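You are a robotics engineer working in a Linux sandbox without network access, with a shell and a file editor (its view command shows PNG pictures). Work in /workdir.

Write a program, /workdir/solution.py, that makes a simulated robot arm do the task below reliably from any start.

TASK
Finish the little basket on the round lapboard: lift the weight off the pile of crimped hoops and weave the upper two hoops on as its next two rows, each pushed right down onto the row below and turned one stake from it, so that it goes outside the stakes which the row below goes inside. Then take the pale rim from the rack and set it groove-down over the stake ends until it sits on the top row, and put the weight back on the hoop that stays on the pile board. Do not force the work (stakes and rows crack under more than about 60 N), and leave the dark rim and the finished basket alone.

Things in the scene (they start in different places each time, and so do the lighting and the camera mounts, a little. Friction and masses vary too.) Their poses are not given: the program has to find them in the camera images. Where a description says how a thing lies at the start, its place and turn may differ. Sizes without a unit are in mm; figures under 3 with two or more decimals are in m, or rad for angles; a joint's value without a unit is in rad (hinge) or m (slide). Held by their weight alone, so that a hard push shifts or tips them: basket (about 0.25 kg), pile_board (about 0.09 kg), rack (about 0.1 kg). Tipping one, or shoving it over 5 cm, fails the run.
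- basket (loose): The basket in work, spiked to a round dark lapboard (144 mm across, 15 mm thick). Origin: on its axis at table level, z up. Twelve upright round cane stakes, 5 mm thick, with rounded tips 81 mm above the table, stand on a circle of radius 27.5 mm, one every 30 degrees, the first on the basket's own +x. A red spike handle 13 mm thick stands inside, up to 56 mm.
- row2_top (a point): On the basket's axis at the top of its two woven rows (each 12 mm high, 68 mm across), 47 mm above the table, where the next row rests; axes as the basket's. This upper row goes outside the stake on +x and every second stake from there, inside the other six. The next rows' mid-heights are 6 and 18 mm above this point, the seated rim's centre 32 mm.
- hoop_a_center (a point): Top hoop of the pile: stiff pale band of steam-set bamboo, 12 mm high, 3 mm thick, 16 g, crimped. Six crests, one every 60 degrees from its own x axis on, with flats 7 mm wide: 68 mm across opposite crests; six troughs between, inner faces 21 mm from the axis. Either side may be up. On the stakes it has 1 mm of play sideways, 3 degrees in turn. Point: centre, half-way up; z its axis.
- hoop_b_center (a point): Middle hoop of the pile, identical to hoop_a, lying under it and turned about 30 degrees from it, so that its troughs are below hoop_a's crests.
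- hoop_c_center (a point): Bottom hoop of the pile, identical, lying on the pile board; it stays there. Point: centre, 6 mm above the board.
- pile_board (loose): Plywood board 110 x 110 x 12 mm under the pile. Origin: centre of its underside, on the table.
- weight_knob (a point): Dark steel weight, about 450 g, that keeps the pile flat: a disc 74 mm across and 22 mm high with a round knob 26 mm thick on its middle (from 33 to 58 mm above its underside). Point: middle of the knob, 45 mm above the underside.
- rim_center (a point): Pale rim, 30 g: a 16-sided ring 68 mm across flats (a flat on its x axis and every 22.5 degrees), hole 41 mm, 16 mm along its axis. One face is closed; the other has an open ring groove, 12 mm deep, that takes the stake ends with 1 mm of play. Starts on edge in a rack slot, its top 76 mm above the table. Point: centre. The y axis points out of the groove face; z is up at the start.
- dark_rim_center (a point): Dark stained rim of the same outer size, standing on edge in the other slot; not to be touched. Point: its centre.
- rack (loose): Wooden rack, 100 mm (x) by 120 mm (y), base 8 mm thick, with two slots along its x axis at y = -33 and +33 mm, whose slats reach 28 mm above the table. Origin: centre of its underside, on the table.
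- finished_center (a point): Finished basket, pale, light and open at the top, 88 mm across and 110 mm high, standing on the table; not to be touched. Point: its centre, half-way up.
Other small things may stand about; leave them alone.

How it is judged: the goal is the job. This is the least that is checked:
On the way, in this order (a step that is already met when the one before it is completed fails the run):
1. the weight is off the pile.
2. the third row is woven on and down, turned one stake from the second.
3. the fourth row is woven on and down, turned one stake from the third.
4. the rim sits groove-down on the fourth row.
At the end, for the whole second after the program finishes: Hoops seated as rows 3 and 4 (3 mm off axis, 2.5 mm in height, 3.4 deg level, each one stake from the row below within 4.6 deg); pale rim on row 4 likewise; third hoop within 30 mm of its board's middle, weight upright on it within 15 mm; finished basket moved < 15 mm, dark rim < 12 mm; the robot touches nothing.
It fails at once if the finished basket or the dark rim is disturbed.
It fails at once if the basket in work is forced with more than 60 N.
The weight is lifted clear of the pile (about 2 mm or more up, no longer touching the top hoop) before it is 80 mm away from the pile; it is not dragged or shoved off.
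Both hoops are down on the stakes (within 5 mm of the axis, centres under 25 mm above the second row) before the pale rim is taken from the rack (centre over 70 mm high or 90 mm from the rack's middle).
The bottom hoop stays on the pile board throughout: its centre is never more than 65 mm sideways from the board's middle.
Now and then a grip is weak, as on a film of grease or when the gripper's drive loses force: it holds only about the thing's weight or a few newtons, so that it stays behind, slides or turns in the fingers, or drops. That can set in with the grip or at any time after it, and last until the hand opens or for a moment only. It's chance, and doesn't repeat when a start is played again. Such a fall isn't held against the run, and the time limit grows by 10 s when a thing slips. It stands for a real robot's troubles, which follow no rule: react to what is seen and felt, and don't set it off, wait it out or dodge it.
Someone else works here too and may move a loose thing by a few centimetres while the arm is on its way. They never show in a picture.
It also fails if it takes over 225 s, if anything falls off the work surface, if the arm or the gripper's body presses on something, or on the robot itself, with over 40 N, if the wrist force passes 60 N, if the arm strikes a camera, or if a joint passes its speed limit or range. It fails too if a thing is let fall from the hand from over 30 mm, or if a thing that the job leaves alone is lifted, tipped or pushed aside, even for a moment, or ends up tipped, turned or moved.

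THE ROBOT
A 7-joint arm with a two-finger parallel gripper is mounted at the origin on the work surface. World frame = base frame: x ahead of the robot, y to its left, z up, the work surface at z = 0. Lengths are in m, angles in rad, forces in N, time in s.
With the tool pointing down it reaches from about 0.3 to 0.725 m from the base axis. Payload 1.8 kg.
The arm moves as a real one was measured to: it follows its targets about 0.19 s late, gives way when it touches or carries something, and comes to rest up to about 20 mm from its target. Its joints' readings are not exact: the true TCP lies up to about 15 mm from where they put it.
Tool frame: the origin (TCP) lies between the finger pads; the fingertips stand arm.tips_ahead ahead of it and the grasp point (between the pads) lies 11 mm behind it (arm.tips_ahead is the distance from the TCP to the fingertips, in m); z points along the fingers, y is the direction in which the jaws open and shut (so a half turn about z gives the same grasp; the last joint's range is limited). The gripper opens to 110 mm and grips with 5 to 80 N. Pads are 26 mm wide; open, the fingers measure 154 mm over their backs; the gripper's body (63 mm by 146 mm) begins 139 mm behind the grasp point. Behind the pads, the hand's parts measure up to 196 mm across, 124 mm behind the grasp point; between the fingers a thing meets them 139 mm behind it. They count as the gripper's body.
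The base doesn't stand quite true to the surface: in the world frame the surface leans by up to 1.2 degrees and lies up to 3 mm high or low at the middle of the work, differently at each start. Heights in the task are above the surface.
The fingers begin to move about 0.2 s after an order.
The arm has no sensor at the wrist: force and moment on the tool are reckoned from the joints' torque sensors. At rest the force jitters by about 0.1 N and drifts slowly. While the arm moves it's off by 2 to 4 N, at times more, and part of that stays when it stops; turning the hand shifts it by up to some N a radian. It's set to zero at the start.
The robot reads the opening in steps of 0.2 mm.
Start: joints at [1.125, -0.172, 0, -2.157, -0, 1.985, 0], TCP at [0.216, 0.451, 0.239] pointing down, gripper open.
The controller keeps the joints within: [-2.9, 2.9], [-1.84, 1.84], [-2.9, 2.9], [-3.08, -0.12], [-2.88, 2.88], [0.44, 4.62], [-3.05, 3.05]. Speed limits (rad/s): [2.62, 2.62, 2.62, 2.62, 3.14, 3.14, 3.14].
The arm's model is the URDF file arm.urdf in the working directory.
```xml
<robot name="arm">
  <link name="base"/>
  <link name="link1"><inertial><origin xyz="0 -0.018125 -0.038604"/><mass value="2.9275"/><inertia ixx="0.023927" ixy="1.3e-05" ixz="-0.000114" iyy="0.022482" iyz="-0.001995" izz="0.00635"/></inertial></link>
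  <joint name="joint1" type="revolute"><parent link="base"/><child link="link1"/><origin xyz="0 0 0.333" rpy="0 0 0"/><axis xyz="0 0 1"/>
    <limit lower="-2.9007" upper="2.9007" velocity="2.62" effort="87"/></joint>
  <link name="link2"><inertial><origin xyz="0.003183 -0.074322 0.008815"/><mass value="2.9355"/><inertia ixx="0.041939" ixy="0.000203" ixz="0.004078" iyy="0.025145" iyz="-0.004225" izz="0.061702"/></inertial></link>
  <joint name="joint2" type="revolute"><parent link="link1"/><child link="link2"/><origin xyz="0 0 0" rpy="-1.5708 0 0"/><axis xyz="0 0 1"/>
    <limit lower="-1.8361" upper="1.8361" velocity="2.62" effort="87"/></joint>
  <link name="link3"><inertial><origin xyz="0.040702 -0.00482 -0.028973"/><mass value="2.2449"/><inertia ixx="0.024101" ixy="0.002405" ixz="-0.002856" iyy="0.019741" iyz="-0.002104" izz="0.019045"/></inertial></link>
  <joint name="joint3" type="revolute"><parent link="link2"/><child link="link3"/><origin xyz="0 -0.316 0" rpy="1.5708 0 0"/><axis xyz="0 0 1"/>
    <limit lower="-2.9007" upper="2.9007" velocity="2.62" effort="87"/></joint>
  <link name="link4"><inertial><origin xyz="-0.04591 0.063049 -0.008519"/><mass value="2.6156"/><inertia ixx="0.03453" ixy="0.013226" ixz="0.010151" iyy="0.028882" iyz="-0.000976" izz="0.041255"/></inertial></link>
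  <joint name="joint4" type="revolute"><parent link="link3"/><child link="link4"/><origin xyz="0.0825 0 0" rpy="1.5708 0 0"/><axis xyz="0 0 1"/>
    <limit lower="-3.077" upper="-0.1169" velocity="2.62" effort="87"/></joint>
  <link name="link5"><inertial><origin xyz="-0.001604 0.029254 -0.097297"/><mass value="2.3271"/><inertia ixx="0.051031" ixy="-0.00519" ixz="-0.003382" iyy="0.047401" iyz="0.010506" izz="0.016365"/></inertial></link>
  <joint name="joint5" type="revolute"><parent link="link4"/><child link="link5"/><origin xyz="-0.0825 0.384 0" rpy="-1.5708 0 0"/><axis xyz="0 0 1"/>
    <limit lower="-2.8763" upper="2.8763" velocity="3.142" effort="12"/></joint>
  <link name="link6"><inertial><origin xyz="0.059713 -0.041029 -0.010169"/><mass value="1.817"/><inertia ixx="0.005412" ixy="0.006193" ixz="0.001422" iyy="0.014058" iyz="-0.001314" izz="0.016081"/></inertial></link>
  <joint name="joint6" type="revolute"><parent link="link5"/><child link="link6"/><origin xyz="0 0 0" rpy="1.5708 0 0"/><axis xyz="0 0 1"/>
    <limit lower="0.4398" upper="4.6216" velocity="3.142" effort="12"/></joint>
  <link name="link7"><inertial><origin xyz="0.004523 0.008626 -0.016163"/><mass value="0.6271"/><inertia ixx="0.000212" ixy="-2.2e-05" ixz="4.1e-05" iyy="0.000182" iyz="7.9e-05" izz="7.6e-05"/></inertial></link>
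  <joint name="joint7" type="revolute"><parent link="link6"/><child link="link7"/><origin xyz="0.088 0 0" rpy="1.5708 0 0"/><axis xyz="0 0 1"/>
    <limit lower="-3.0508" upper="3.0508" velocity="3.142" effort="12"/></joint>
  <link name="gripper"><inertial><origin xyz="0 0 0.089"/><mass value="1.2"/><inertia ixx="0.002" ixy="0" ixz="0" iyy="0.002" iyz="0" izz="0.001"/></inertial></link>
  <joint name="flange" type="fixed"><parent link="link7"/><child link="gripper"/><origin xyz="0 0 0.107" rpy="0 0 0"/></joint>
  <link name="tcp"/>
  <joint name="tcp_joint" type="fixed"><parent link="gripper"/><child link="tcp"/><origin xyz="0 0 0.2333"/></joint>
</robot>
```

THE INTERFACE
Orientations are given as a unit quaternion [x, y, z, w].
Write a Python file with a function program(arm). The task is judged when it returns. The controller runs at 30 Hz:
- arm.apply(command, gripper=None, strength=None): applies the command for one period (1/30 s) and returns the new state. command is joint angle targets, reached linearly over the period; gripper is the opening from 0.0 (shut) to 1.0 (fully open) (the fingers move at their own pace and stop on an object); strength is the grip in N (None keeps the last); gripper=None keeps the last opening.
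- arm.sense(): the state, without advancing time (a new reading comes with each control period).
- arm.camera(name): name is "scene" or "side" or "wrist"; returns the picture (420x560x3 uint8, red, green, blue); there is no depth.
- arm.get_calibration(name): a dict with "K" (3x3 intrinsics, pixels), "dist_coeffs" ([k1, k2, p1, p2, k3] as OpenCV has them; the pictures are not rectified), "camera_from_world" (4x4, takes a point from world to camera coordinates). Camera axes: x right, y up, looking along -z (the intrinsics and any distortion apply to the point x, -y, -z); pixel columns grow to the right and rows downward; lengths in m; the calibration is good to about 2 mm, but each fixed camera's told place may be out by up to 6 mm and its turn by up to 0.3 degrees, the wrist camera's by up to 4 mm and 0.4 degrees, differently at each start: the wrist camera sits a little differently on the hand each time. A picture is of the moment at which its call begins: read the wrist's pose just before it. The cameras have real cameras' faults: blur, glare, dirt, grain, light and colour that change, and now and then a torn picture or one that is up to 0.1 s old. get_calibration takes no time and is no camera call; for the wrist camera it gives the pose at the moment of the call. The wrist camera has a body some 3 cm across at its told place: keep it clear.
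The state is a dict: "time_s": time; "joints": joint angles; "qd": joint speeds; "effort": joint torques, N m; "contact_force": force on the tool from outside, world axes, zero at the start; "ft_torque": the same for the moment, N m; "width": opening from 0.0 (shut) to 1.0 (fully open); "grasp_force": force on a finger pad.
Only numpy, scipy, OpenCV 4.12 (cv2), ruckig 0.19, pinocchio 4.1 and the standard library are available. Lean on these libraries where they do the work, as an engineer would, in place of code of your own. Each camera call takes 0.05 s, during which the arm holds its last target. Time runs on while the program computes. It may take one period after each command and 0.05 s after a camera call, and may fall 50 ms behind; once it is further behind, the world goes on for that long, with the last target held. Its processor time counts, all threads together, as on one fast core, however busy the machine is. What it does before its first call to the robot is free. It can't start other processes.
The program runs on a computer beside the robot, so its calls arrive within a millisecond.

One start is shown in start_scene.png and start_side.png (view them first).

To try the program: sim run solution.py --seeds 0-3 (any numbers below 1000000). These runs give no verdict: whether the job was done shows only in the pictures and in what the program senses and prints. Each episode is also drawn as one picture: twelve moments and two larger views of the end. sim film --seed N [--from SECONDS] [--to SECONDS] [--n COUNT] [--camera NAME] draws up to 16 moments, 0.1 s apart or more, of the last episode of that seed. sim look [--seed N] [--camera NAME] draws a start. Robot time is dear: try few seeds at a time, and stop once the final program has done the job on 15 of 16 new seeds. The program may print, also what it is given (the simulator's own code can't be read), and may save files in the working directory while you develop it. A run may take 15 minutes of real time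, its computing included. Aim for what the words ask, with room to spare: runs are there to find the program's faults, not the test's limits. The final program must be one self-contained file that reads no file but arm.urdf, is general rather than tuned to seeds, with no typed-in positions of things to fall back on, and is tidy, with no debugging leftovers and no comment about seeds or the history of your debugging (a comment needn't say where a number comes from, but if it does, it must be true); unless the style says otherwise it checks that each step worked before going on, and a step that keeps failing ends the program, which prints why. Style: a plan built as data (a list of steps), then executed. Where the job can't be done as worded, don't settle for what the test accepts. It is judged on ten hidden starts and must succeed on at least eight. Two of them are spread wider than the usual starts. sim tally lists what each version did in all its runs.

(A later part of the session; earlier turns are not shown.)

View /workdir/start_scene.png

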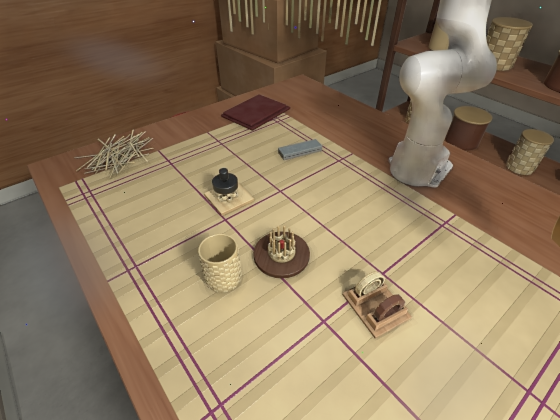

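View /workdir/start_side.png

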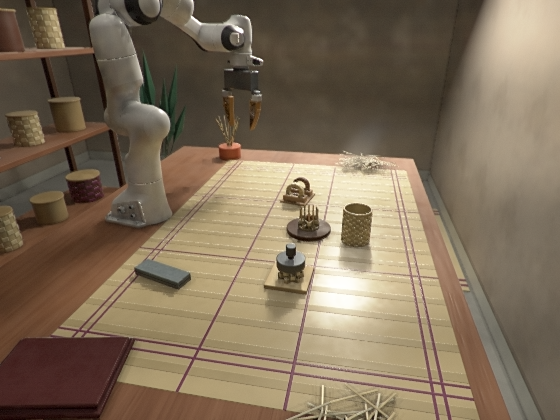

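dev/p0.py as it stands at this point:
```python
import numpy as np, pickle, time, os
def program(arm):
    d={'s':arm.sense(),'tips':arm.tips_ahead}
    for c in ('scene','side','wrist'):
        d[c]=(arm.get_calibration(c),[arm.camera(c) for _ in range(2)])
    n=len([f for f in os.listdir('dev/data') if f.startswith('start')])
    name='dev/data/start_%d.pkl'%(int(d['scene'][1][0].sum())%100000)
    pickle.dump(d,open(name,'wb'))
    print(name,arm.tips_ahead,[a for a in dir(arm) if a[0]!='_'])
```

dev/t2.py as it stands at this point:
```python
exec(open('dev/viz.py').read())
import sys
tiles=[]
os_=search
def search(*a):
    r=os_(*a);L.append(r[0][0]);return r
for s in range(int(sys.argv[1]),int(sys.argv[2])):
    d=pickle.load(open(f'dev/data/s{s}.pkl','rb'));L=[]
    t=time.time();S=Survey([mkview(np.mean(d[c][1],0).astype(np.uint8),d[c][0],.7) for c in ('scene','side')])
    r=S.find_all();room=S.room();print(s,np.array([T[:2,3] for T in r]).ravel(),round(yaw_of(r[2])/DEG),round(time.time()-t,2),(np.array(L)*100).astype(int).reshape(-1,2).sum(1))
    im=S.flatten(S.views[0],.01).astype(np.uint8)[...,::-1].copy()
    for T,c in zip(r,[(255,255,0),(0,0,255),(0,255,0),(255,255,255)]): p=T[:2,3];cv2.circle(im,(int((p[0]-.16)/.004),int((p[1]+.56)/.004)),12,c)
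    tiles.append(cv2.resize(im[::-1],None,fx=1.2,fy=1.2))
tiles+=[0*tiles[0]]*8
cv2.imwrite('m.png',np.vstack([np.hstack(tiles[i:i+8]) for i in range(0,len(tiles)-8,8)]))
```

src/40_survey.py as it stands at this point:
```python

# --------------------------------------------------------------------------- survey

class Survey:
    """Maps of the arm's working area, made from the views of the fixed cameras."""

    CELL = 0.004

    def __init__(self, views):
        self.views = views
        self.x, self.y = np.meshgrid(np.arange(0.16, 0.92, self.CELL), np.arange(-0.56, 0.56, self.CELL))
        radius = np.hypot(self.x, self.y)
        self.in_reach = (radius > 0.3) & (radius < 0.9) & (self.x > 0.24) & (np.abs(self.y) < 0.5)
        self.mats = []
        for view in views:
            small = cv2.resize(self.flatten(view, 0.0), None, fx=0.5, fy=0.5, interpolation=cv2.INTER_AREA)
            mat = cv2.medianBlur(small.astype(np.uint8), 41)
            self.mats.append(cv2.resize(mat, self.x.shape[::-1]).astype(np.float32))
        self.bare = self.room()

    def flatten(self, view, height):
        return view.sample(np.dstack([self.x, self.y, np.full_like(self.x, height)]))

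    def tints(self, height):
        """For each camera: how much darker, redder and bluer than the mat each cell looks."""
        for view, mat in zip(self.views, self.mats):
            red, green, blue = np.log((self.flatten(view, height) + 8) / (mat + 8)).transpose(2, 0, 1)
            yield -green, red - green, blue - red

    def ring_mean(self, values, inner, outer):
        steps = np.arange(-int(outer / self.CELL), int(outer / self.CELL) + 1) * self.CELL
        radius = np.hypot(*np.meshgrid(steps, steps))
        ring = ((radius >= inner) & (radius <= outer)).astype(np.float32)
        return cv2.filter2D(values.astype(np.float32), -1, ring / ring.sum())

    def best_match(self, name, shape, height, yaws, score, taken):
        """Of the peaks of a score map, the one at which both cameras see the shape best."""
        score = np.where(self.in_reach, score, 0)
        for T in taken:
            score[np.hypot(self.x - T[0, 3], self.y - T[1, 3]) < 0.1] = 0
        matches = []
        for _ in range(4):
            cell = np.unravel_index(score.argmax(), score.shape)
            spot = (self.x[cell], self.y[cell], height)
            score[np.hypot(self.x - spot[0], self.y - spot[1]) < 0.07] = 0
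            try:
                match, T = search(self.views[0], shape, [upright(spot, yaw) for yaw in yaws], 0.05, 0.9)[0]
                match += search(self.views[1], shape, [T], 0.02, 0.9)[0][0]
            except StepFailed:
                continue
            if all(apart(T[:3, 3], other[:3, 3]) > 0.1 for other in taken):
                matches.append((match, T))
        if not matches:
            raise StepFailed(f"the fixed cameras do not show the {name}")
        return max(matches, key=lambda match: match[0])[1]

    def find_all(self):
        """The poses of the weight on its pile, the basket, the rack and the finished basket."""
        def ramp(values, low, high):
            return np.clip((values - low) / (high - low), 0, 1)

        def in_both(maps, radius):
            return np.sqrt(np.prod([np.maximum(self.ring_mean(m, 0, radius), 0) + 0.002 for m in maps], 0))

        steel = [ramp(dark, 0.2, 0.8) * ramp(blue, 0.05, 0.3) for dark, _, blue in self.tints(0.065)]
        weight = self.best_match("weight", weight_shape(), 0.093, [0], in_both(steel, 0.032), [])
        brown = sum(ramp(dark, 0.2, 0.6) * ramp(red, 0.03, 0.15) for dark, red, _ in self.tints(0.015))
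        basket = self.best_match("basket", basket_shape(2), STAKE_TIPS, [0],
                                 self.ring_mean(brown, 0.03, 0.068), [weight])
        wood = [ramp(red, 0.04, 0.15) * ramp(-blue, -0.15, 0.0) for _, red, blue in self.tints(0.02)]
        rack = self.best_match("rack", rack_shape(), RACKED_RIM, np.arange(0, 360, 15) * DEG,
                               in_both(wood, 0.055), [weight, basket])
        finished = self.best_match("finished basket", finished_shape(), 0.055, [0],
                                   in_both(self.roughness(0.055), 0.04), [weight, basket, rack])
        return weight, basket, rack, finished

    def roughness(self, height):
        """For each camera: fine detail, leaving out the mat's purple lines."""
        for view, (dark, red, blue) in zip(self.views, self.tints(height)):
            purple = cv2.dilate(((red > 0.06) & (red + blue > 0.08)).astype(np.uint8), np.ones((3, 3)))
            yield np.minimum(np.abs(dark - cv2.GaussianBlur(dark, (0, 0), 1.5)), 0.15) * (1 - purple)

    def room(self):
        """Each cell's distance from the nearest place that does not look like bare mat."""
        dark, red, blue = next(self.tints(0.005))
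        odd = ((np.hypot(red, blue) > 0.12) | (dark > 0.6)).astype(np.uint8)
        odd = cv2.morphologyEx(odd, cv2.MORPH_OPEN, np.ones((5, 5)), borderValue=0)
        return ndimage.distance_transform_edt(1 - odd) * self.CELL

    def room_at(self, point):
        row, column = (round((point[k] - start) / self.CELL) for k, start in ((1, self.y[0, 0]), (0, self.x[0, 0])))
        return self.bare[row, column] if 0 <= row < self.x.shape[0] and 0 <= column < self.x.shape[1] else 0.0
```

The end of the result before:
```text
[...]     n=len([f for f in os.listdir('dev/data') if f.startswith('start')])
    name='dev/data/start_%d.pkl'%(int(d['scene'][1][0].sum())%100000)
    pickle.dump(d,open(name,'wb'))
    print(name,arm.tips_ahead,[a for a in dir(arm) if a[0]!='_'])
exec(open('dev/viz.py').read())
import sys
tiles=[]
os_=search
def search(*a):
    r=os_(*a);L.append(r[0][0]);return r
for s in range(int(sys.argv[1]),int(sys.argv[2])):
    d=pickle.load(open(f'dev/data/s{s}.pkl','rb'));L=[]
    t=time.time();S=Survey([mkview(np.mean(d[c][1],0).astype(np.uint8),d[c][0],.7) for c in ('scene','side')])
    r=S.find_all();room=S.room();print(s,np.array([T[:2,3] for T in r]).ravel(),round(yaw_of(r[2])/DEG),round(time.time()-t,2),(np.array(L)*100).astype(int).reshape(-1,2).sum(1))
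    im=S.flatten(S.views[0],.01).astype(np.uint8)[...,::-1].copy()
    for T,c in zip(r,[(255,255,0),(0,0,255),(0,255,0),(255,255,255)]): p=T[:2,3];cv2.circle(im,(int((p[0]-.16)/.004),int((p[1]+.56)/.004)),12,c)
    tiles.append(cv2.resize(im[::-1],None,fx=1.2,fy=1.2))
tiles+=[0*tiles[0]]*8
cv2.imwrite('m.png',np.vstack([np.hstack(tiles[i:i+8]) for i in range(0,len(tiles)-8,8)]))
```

```bash
cd /workdir; sim run dev/p0.py --seeds 16-47 > /tmp/p0.txt; python - <<'E'
import re,os
t=open('/tmp/p0.txt').read()
for s,f in re.findall(r'seed (\d+): ran.*?(dev/data/start_\d+.pkl)',t,re.S): os.rename(f,f'dev/data/s{s}.pkl')
E
python dev/t2.py 16 48 | cut -c1-150; cp m.png m3.png; python dev/t9.py 16 48 | cut -c1-130
```

View /workdir/m.png

```text
16 [ 0.48 -0.21  0.51  0.06  0.37  0.36  0.69  0.09] 30 0.76 [138 141  26  45 152  49 122  49  97  48  43  60  33  41  25  61]
17 [ 0.36  0.37  0.48 -0.12  0.52 -0.29  0.7   0.08] 15 0.6 [100  53  75  29  92  51  35  28  89  89  77  47  70  37  66  29]
18 [ 0.44  0.26  0.54 -0.04  0.37 -0.39  0.71  0.03] -15 0.65 [136 131  26  88 146  32  45 145  93  87  48  50  70  67  17  50]
19 [ 0.45  0.3   0.54  0.04  0.46 -0.33  0.7   0.01] 150 0.58 [ 93  64  55  56 109  46  96  43 107 110 105  67  26  69  63  29]
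20 [ 0.53  0.15  0.6  -0.06  0.51 -0.24  0.74  0.03] -30 0.59 [93 43 66 56 48 88 46 47 90 88 80 43 76 41 68 45]
21 [ 0.58  0.36  0.49  0.09  0.54 -0.39  0.73 -0.  ] -165 0.6 [119 123  38  76  39 121  40  40  97  93  95  53  69  42  78  33]
22 [ 0.57  0.35  0.6  -0.    0.37 -0.23  0.75  0.09] 165 0.65 [131  17  71  16 147  35  31 146  87  86  85  48  66  79  31  27]
23 [ 0.59 -0.29  0.49  0.14  0.54  0.36  0.7  -0.07] -15 0.73 [105  55  69 106  45  94  32  68  86  77  54  62  75  70  36  25]
24 [ 0.42 -0.18  0.43  0.06  0.4   0.38  0.7   0.08] 15 0.71 [134 133  17  48 127  39  40  40  86  85  56  83  71  36  71  23]
25 [ 0.46 -0.32  0.39 -0.16  0.38  0.18  0.67 -0.09] 30 0.67 [148 150 144  58 128  57 120  60 101  88  79  67  65  31  27  22]
26 [ 0.39  0.35  0.45  0.04  0.42 -0.22  0.71  0.05] 180 0.57 [ 90  63  52  35 133  46 130  42 101  97  97  45  70  51  68  34]
27 [ 0.44 -0.22  0.58  0.06  0.4   0.33  0.67 -0.05] 15 0.69 [92 27 64 95 93 33 31 28 72 69 52 34 68 25 30 65]
28 [ 0.5  -0.24  0.42  0.1   0.52  0.36  0.67  0.02] -135 0.75 [ 90  35  70  93  51 101  22  33  77  70  38  63  78  26  75  27]
29 [ 0.44 -0.26  0.51  0.42  0.55  0.29  0.73  0.1 ] 150 0.75 [150 154  38  31  46  59  43  43  77  53  48  77  28  65  29  68]
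30 [ 0.53  0.34  0.59  0.07  0.43 -0.29  0.7  -0.05] 180 0.6 [133  18  66  52 140  39  31 122 103 102  38  98  66  30  30  60]
31 [ 0.49 -0.4   0.46 -0.09  0.38  0.37  0.69  0.  ] 60 0.72 [132 134 134  29  32 118  16  27  71  40  45  55  77  21  16  74]
32 [ 0.57  0.21  0.59  0.01  0.43 -0.25  0.7   0.09] 0 0.62 [98 68 47 60 96 43 27 43 85 83 55 82 40 60 50 36]
33 [ 0.47 -0.24  0.42 -0.02  0.39  0.33  0.71  0.05] -15 0.69 [126 124 109  62  73 108  29  27 112 107 104  75  72  76  32  26]
34 [ 0.42  0.31  0.43  0.01  0.58 -0.29  0.72 -0.02] 30 0.55 [ 83  65  44  41  37 117  32  37  83  82  79  75  82  79  14  40]
35 [ 0.36  0.26  0.57 -0.08  0.41 -0.25  0.7   0.04] 135 0.58 [125  27  27  70 106  29  29  28 104 100 106 101  72  57  48  69]
36 [ 0.47 -0.19  0.49  0.08  0.41  0.27  0.65  0.06] 180 0.7 [117 118  67 118 123  44  32  44  83  77  39  86  70  66  39  29]
37 [ 0.5  -0.36  0.48  0.1   0.48  0.35  0.64 -0.04] 30 0.69 [127  59 128  58 131  39 121  36  85  57  50  50  83  42  34  82]
38 [ 0.51  0.34  0.46 -0.11  0.35 -0.36  0.65 -0.01] -60 0.56 [114  39  52  39 139  38  96 137 128 123  55  80  68  41  44  31]
39 [ 0.49  0.19  0.61 -0.09  0.56 -0.32  0.65  0.06] -165 0.57 [137 122  26  65  91  51  46  91 101 103  97 102  38  30  71  27]
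40 [ 0.41  0.26  0.54 -0.05  0.44 -0.35  0.7   0.01] 150 0.56 [128  71  64  67 146  42  32  92 100  97 102  51  76  34  81  39]
41 [ 0.58  0.33  0.62 -0.    0.46 -0.18  0.76  0.19] -165 0.57 [106  68  66  58  45 112  33  77  95  86  91  68  69  22  37  65]
42 [ 0.49 -0.33  0.59 -0.04  0.49  0.21  0.74 -0.08] 0 0.69 [137 136 137  51 146  52  31 129  89  89  51  67  75  69  41  42]
43 [ 0.48 -0.38  0.45 -0.15  0.37  0.27  0.68 -0.06] -135 0.71 [141 144 140  39  63 133  42  22  97  93  37  97  72  28  30  21]
44 [ 0.56 -0.17  0.6   0.07  0.51  0.24  0.68 -0.05] 180 0.72 [101 100  51  62  92  44  60  36  83  84  36  83  72  70  34  19]
45 [ 0.43  0.34  0.55  0.08  0.44 -0.3   0.7   0.1 ] -150 0.62 [ 89  68  65  57 130  44  93 123  88  86  44  65  63  74  33  33]
46 [ 0.45 -0.35  0.64 -0.05  0.51  0.2   0.75  0.09] 0 0.71 [148 150 148  52  33  85  26  27  96  92  65  93  84  40  35  83]
47 [ 0.36 -0.26  0.5  -0.07  0.4   0.16  0.72  0.09] -150 0.64 [119 121 120  18  95  42  35  28  86  85  54  46  81  34  78  24]
16 [ 0.77  1.03  0.   -1.15 -0.81  1.47  2.38] 0.1 0.9 [ 0.77  1.03  0.   -1.15 -0.81  1.47  2.38] 0.1 0.9
17 [-1.03  0.63 -0.   -1.84  0.52  1.52 -2.78] 0.1 0.9 [-1.03  0.63 -0.   -1.84  0.52  1.52 -2.78] 0.0 0.9
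18 [-0.18  1.03 -0.   -1.14 -0.81  1.46  2.38] 0.1 0.9 [-0.18  1.03 -0.   -1.14 -0.81  1.46  2.38] 0.1 0.9
19 [-1.24  0.45 -0.   -2.17  0.7   1.71 -2.76] 0.1 0.9 [-1.24  0.45 -0.   -2.17  0.7   1.71 -2.76] 0.0 0.9
20 [ 0.39  0.36 -0.   -2.35 -0.96  1.87  2.73] 0.0 0.9 [ 0.39  0.36 -0.   -2.35 -0.96  1.87  2.73] 0.1 0.9
21 [-0.32  0.33 -0.   -2.39 -1.35  2.05  2.67] 0.1 0.9 [-0.32  0.33 -0.   -2.39 -1.35  2.05  2.67] 0.1 0.9
22 [-0.44  1.07  0.   -1.05 -0.61  1.25  2.54] 0.1 0.9 [-0.44  1.07  0.   -1.05 -0.61  1.25  2.54] 0.1 0.9
23 [ 1.29  0.49 -0.   -2.12 -1.01  1.85  2.62] 0.0 0.9 [ 1.29  0.49 -0.   -2.12 -1.01  1.85  2.62] 0.1 0.9
24 [ 0.71  1.05 -0.   -1.12 -0.81  1.46  2.37] 0.1 0.9 [ 0.71  1.05 -0.   -1.12 -0.81  1.46  2.37] 0.1 0.9
25 [ 1.29  0.49 -0.   -2.12 -1.01  1.85  2.62] 0.0 0.9 [ 1.29  0.49 -0.   -2.12 -1.01  1.85  2.62] 0.0 0.9
26 [-1.15  0.45 -0.   -2.2   1.37  2.06 -2.58] 0.0 0.9 [-1.15  0.45 -0.   -2.2   1.37  2.06 -2.58] 0.0 0.9
27 [-0.28  0.31 -0.   -2.43  0.94  1.88 -2.76] 0.2 0.9 [-0.28  0.31 -0.   -2.43  0.94  1.88 -2.76] 0.1 0.9
28 [ 1.16  0.41 -0.   -2.26 -0.99  1.87  2.68] 0.0 0.9 [ 1.18  0.24 -0.   -2.55 -1.32  2.04  2.74] 0.1 0.9
29 [ 0.91  0.26 -0.   -2.51 -1.33  2.04  2.73] 0.1 0.9 [ 0.91  0.26 -0.   -2.51 -1.33  2.04  2.73] 0.1 0.9
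30 [ 0.32  0.32 -0.   -2.4  -0.95  1.88  2.75] 0.1 0.9 [ 0.32  0.32 -0.   -2.4  -0.95  1.88  2.75] 0.2 0.9
31 [ 0.07  0.41 -0.   -2.24  0.68  1.73 -2.79] 0.1 0.9 [ 0.07  0.41 -0.   -2.24  0.68  1.73 -2.79] 0.0 0.9
32 [ 0.44  0.33 -0.   -2.4  -0.95  1.88  2.75] 0.1 0.9 [ 0.44  0.33 -0.   -2.4  -0.95  1.88  2.75] 0.1 0.9
33 [ 0.09  0.53  0.   -2.06  1.37  2.07 -2.51] 0.0 0.9 [ 0.09  0.53  0.   -2.06  1.37  2.07 -2.51] 0.0 0.9
34 [-0.85  0.31  0.   -2.43  1.35  2.05 -2.69] 0.1 0.9 [-0.85  0.31  0.   -2.43  1.35  2.05 -2.69] 0.1 0.9
35 [-1.17  0.49 -0.   -2.14  1.37  2.07 -2.55] 0.1 0.9 [-1.17  0.49 -0.   -2.14  1.37  2.07 -2.55] 0.0 0.9
36 [-1.06  0.56 -0.   -1.97  0.5   1.57 -2.82] 0.1 0.9 [-1.06  0.56 -0.   -1.97  0.5   1.57 -2.82] 0.1 0.9
37 [ 1.24  0.51 -0.   -2.07 -0.72  1.69  2.72] 0.0 0.9 [ 1.24  0.51 -0.   -2.07 -0.72  1.69  2.72] 0.0 0.9
38 [-0.79  0.97 -0.   -1.25  0.81  1.49 -2.42] 0.2 0.9 [-0.79  0.97 -0.   -1.25  0.81  1.49 -2.42] 0.2 0.9
39 [-1.23  0.45 -0.   -2.21  1.37  2.06 -2.58] 0.1 0.9 [-1.23  0.45 -0.   -2.21  1.37  2.06 -2.58] 0.0 0.9
40 [-1.24  0.45 -0.   -2.17  0.7   1.71 -2.76] 0.1 0.9 [-1.24  0.45 -0.   -2.17  0.7   1.71 -2.76] 0.0 0.9
41 [-0.98  0.51 -0.   -2.09  1.37  2.07 -2.52] 0.1 0.9 [-0.98  0.51 -0.   -2.09  1.37  2.07 -2.52] 0.0 0.9
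42 [ 1.17  0.41 -0.   -2.27 -1.37  2.06  2.61] 0.0 0.9 [ 1.17  0.41 -0.   -2.27 -1.37  2.06  2.61] 0.0 0.9
43 [ 0.04  0.48 -0.   -2.15  1.37  2.07 -2.55] 0.1 0.9 [ 0.04  0.48 -0.   -2.15  1.37  2.07 -2.55] 0.0 0.9
44 [-0.35  0.34 -0.   -2.38  0.95  1.87 -2.74] 0.1 0.9 [-0.35  0.34 -0.   -2.38  0.95  1.87 -2.74] 0.0 0.9
45 [-1.25  0.41 -0.   -2.24  0.68  1.73 -2.79] 0.2 0.9 [-1.25  0.41 -0.   -2.24  0.68  1.73 -2.79] 0.1 0.9
46 [ 1.13  0.41 -0.   -2.26 -1.37  2.06  2.61] 0.0 0.9 [ 1.13  0.41 -0.   -2.26 -1.37  2.06  2.61] 0.1 0.9
47 [ 0.56  1.16  0.   -0.89 -0.63  1.2   2.5 ] 0.0 0.9 [ 0.56  1.16  0.   -0.89 -0.63  1.2   2.5 ] 0.0 0.9
```

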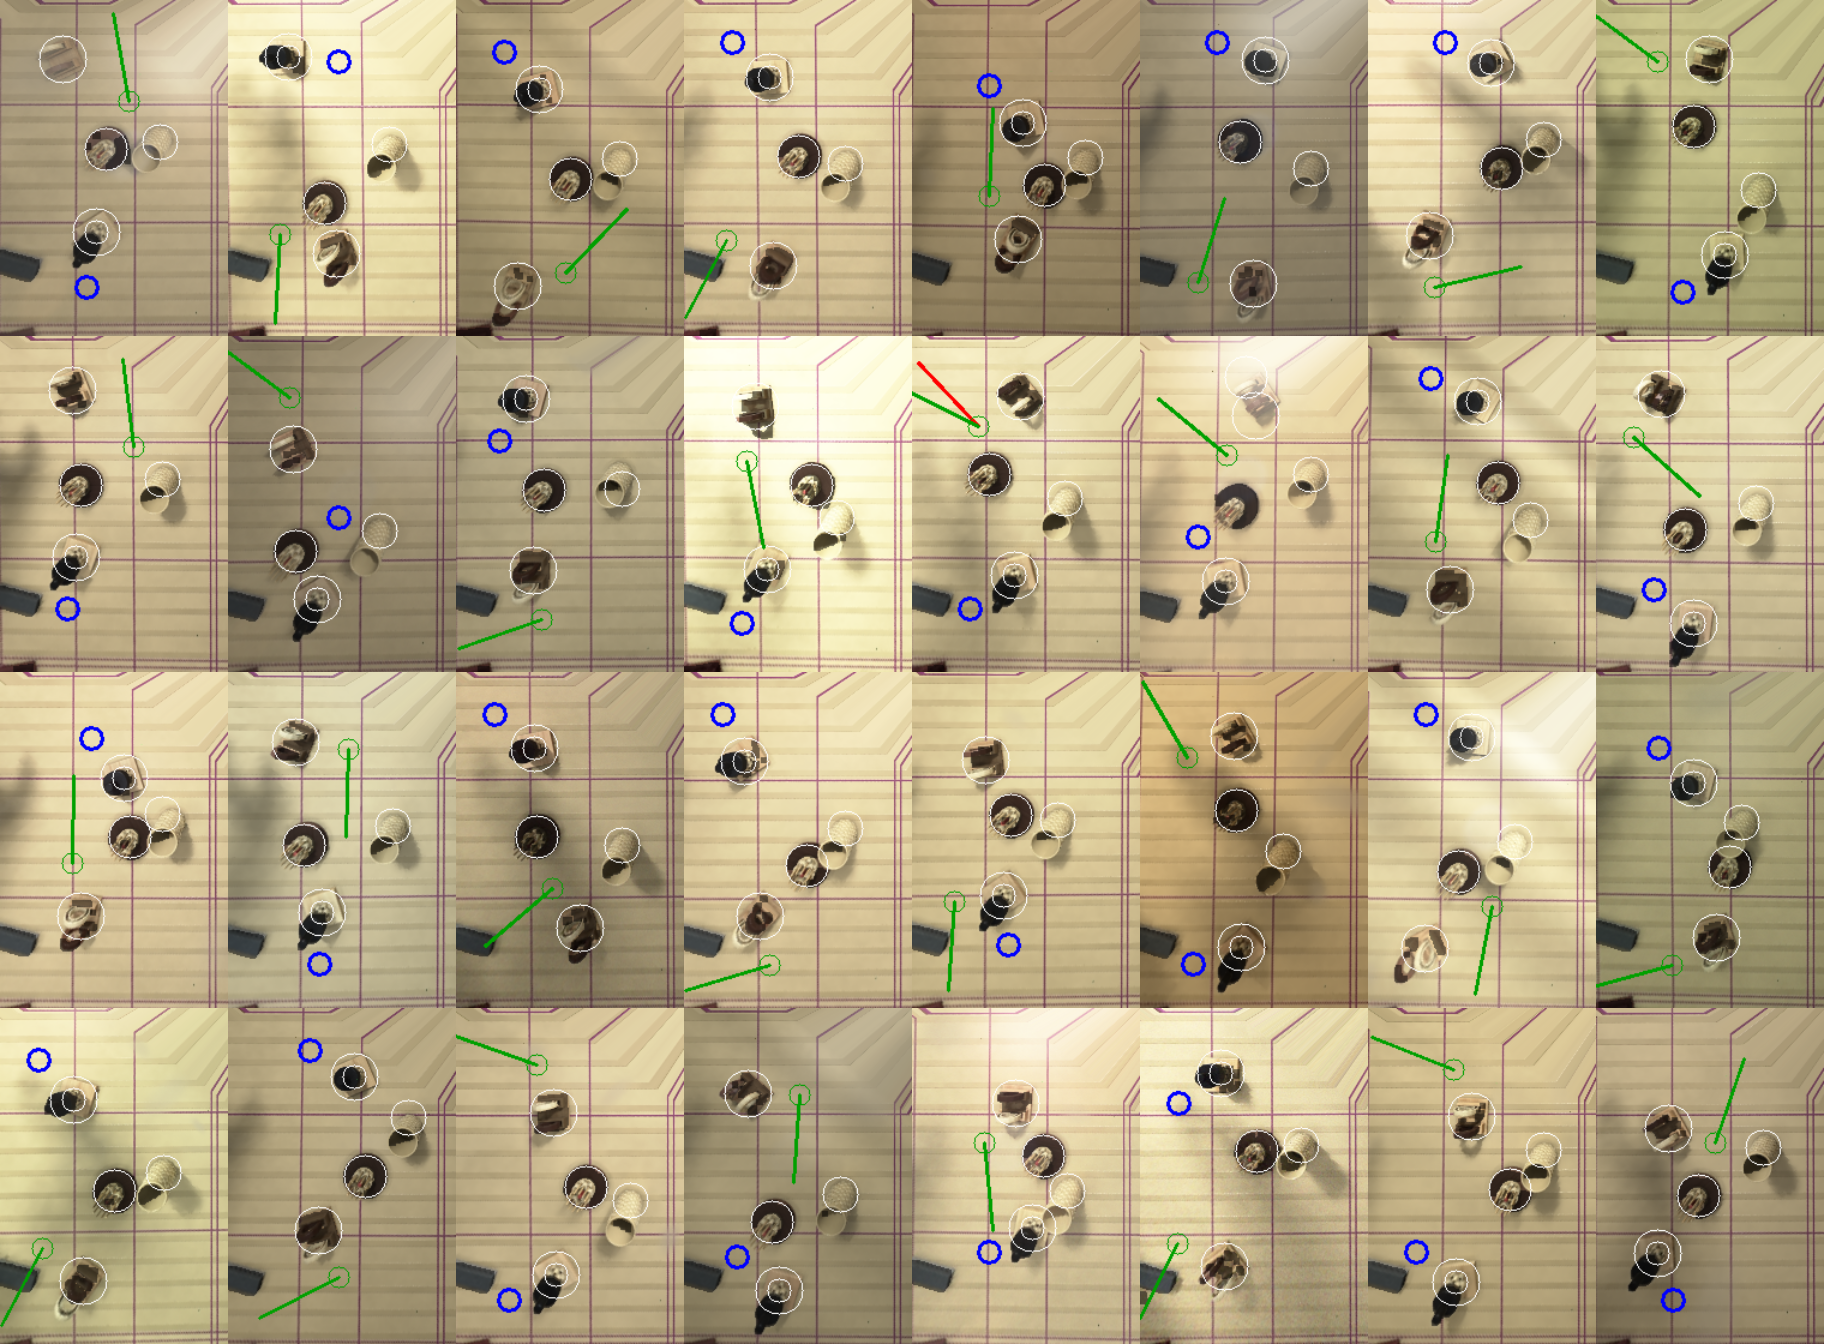

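```bash
cd /workdir; python dev/t2.py 0 48 | cut -c1-70 > /tmp/a.txt; sed -i 's/brown = sum(ramp(dark, 0.2, 0.6) \* ramp(red, 0.03, 0.15) for/brown = sum(ramp(dark, 0.2, 0.6) * (0.7 + ramp(red, 0.03, 0.15)) for/; s/        for _ in range(4):/        for _ in range(6):/' src/40_survey.py; python dev/t2.py 0 48 > /tmp/b.txt; python - <<'E'
import re,numpy as np
for a,b in zip(open('/tmp/a.txt'),open('/tmp/b.txt')):
    f=lambda l:np.array(re.search(r'\[(.*?)\]',l)[1].split(),float)
    if np.abs(f(a)-f(b)).max()>.015: print(a,b)
E
tail -3 /tmp/b.txt
```

```text
29 [ 0.44 -0.26  0.51  0.42  0.55  0.29  0.73  0.1 ] 150 0.78 [150 154
 29 [ 0.44 -0.26  0.48 -0.01  0.55  0.36  0.73  0.1 ] 30 1.08 [150 154  38  31 148  43  48  95  44  59  48  53  78  53  52  48  76  44  65  68  20  21  34  25]

41 [ 0.58  0.33  0.62 -0.    0.46 -0.18  0.76  0.19] -165 0.6 [106  68
 41 [ 0.58  0.33  0.62 -0.    0.46 -0.18  0.78  0.12] -165 0.92 [106  68  66  58  69  78 112  45  33 104  77  31  95  86  91  68  70  57  69  22  37  65  71  72]

45 [ 0.43  0.34  0.55  0.08  0.44 -0.3   0.7   0.1 ] -150 0.95 [ 89  68  65  57  22  31 130  44  83 122  31 116  88  86  44  65  36  46  63  74  33  33  18  10]
46 [ 0.45 -0.35  0.64 -0.05  0.51  0.2   0.75  0.09] 0 1.06 [148 150 148  52  66  38  31  85  26  73  29  16  96  92  65  93  64  93  84  40  35  83  81  36]
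47 [ 0.36 -0.26  0.5  -0.07  0.4   0.16  0.72  0.09] -150 1.05 [119 121 120  18 119  94  43  35  96  28  25  86  85  54  47  84  85  81  34  78  50  69  78]
```

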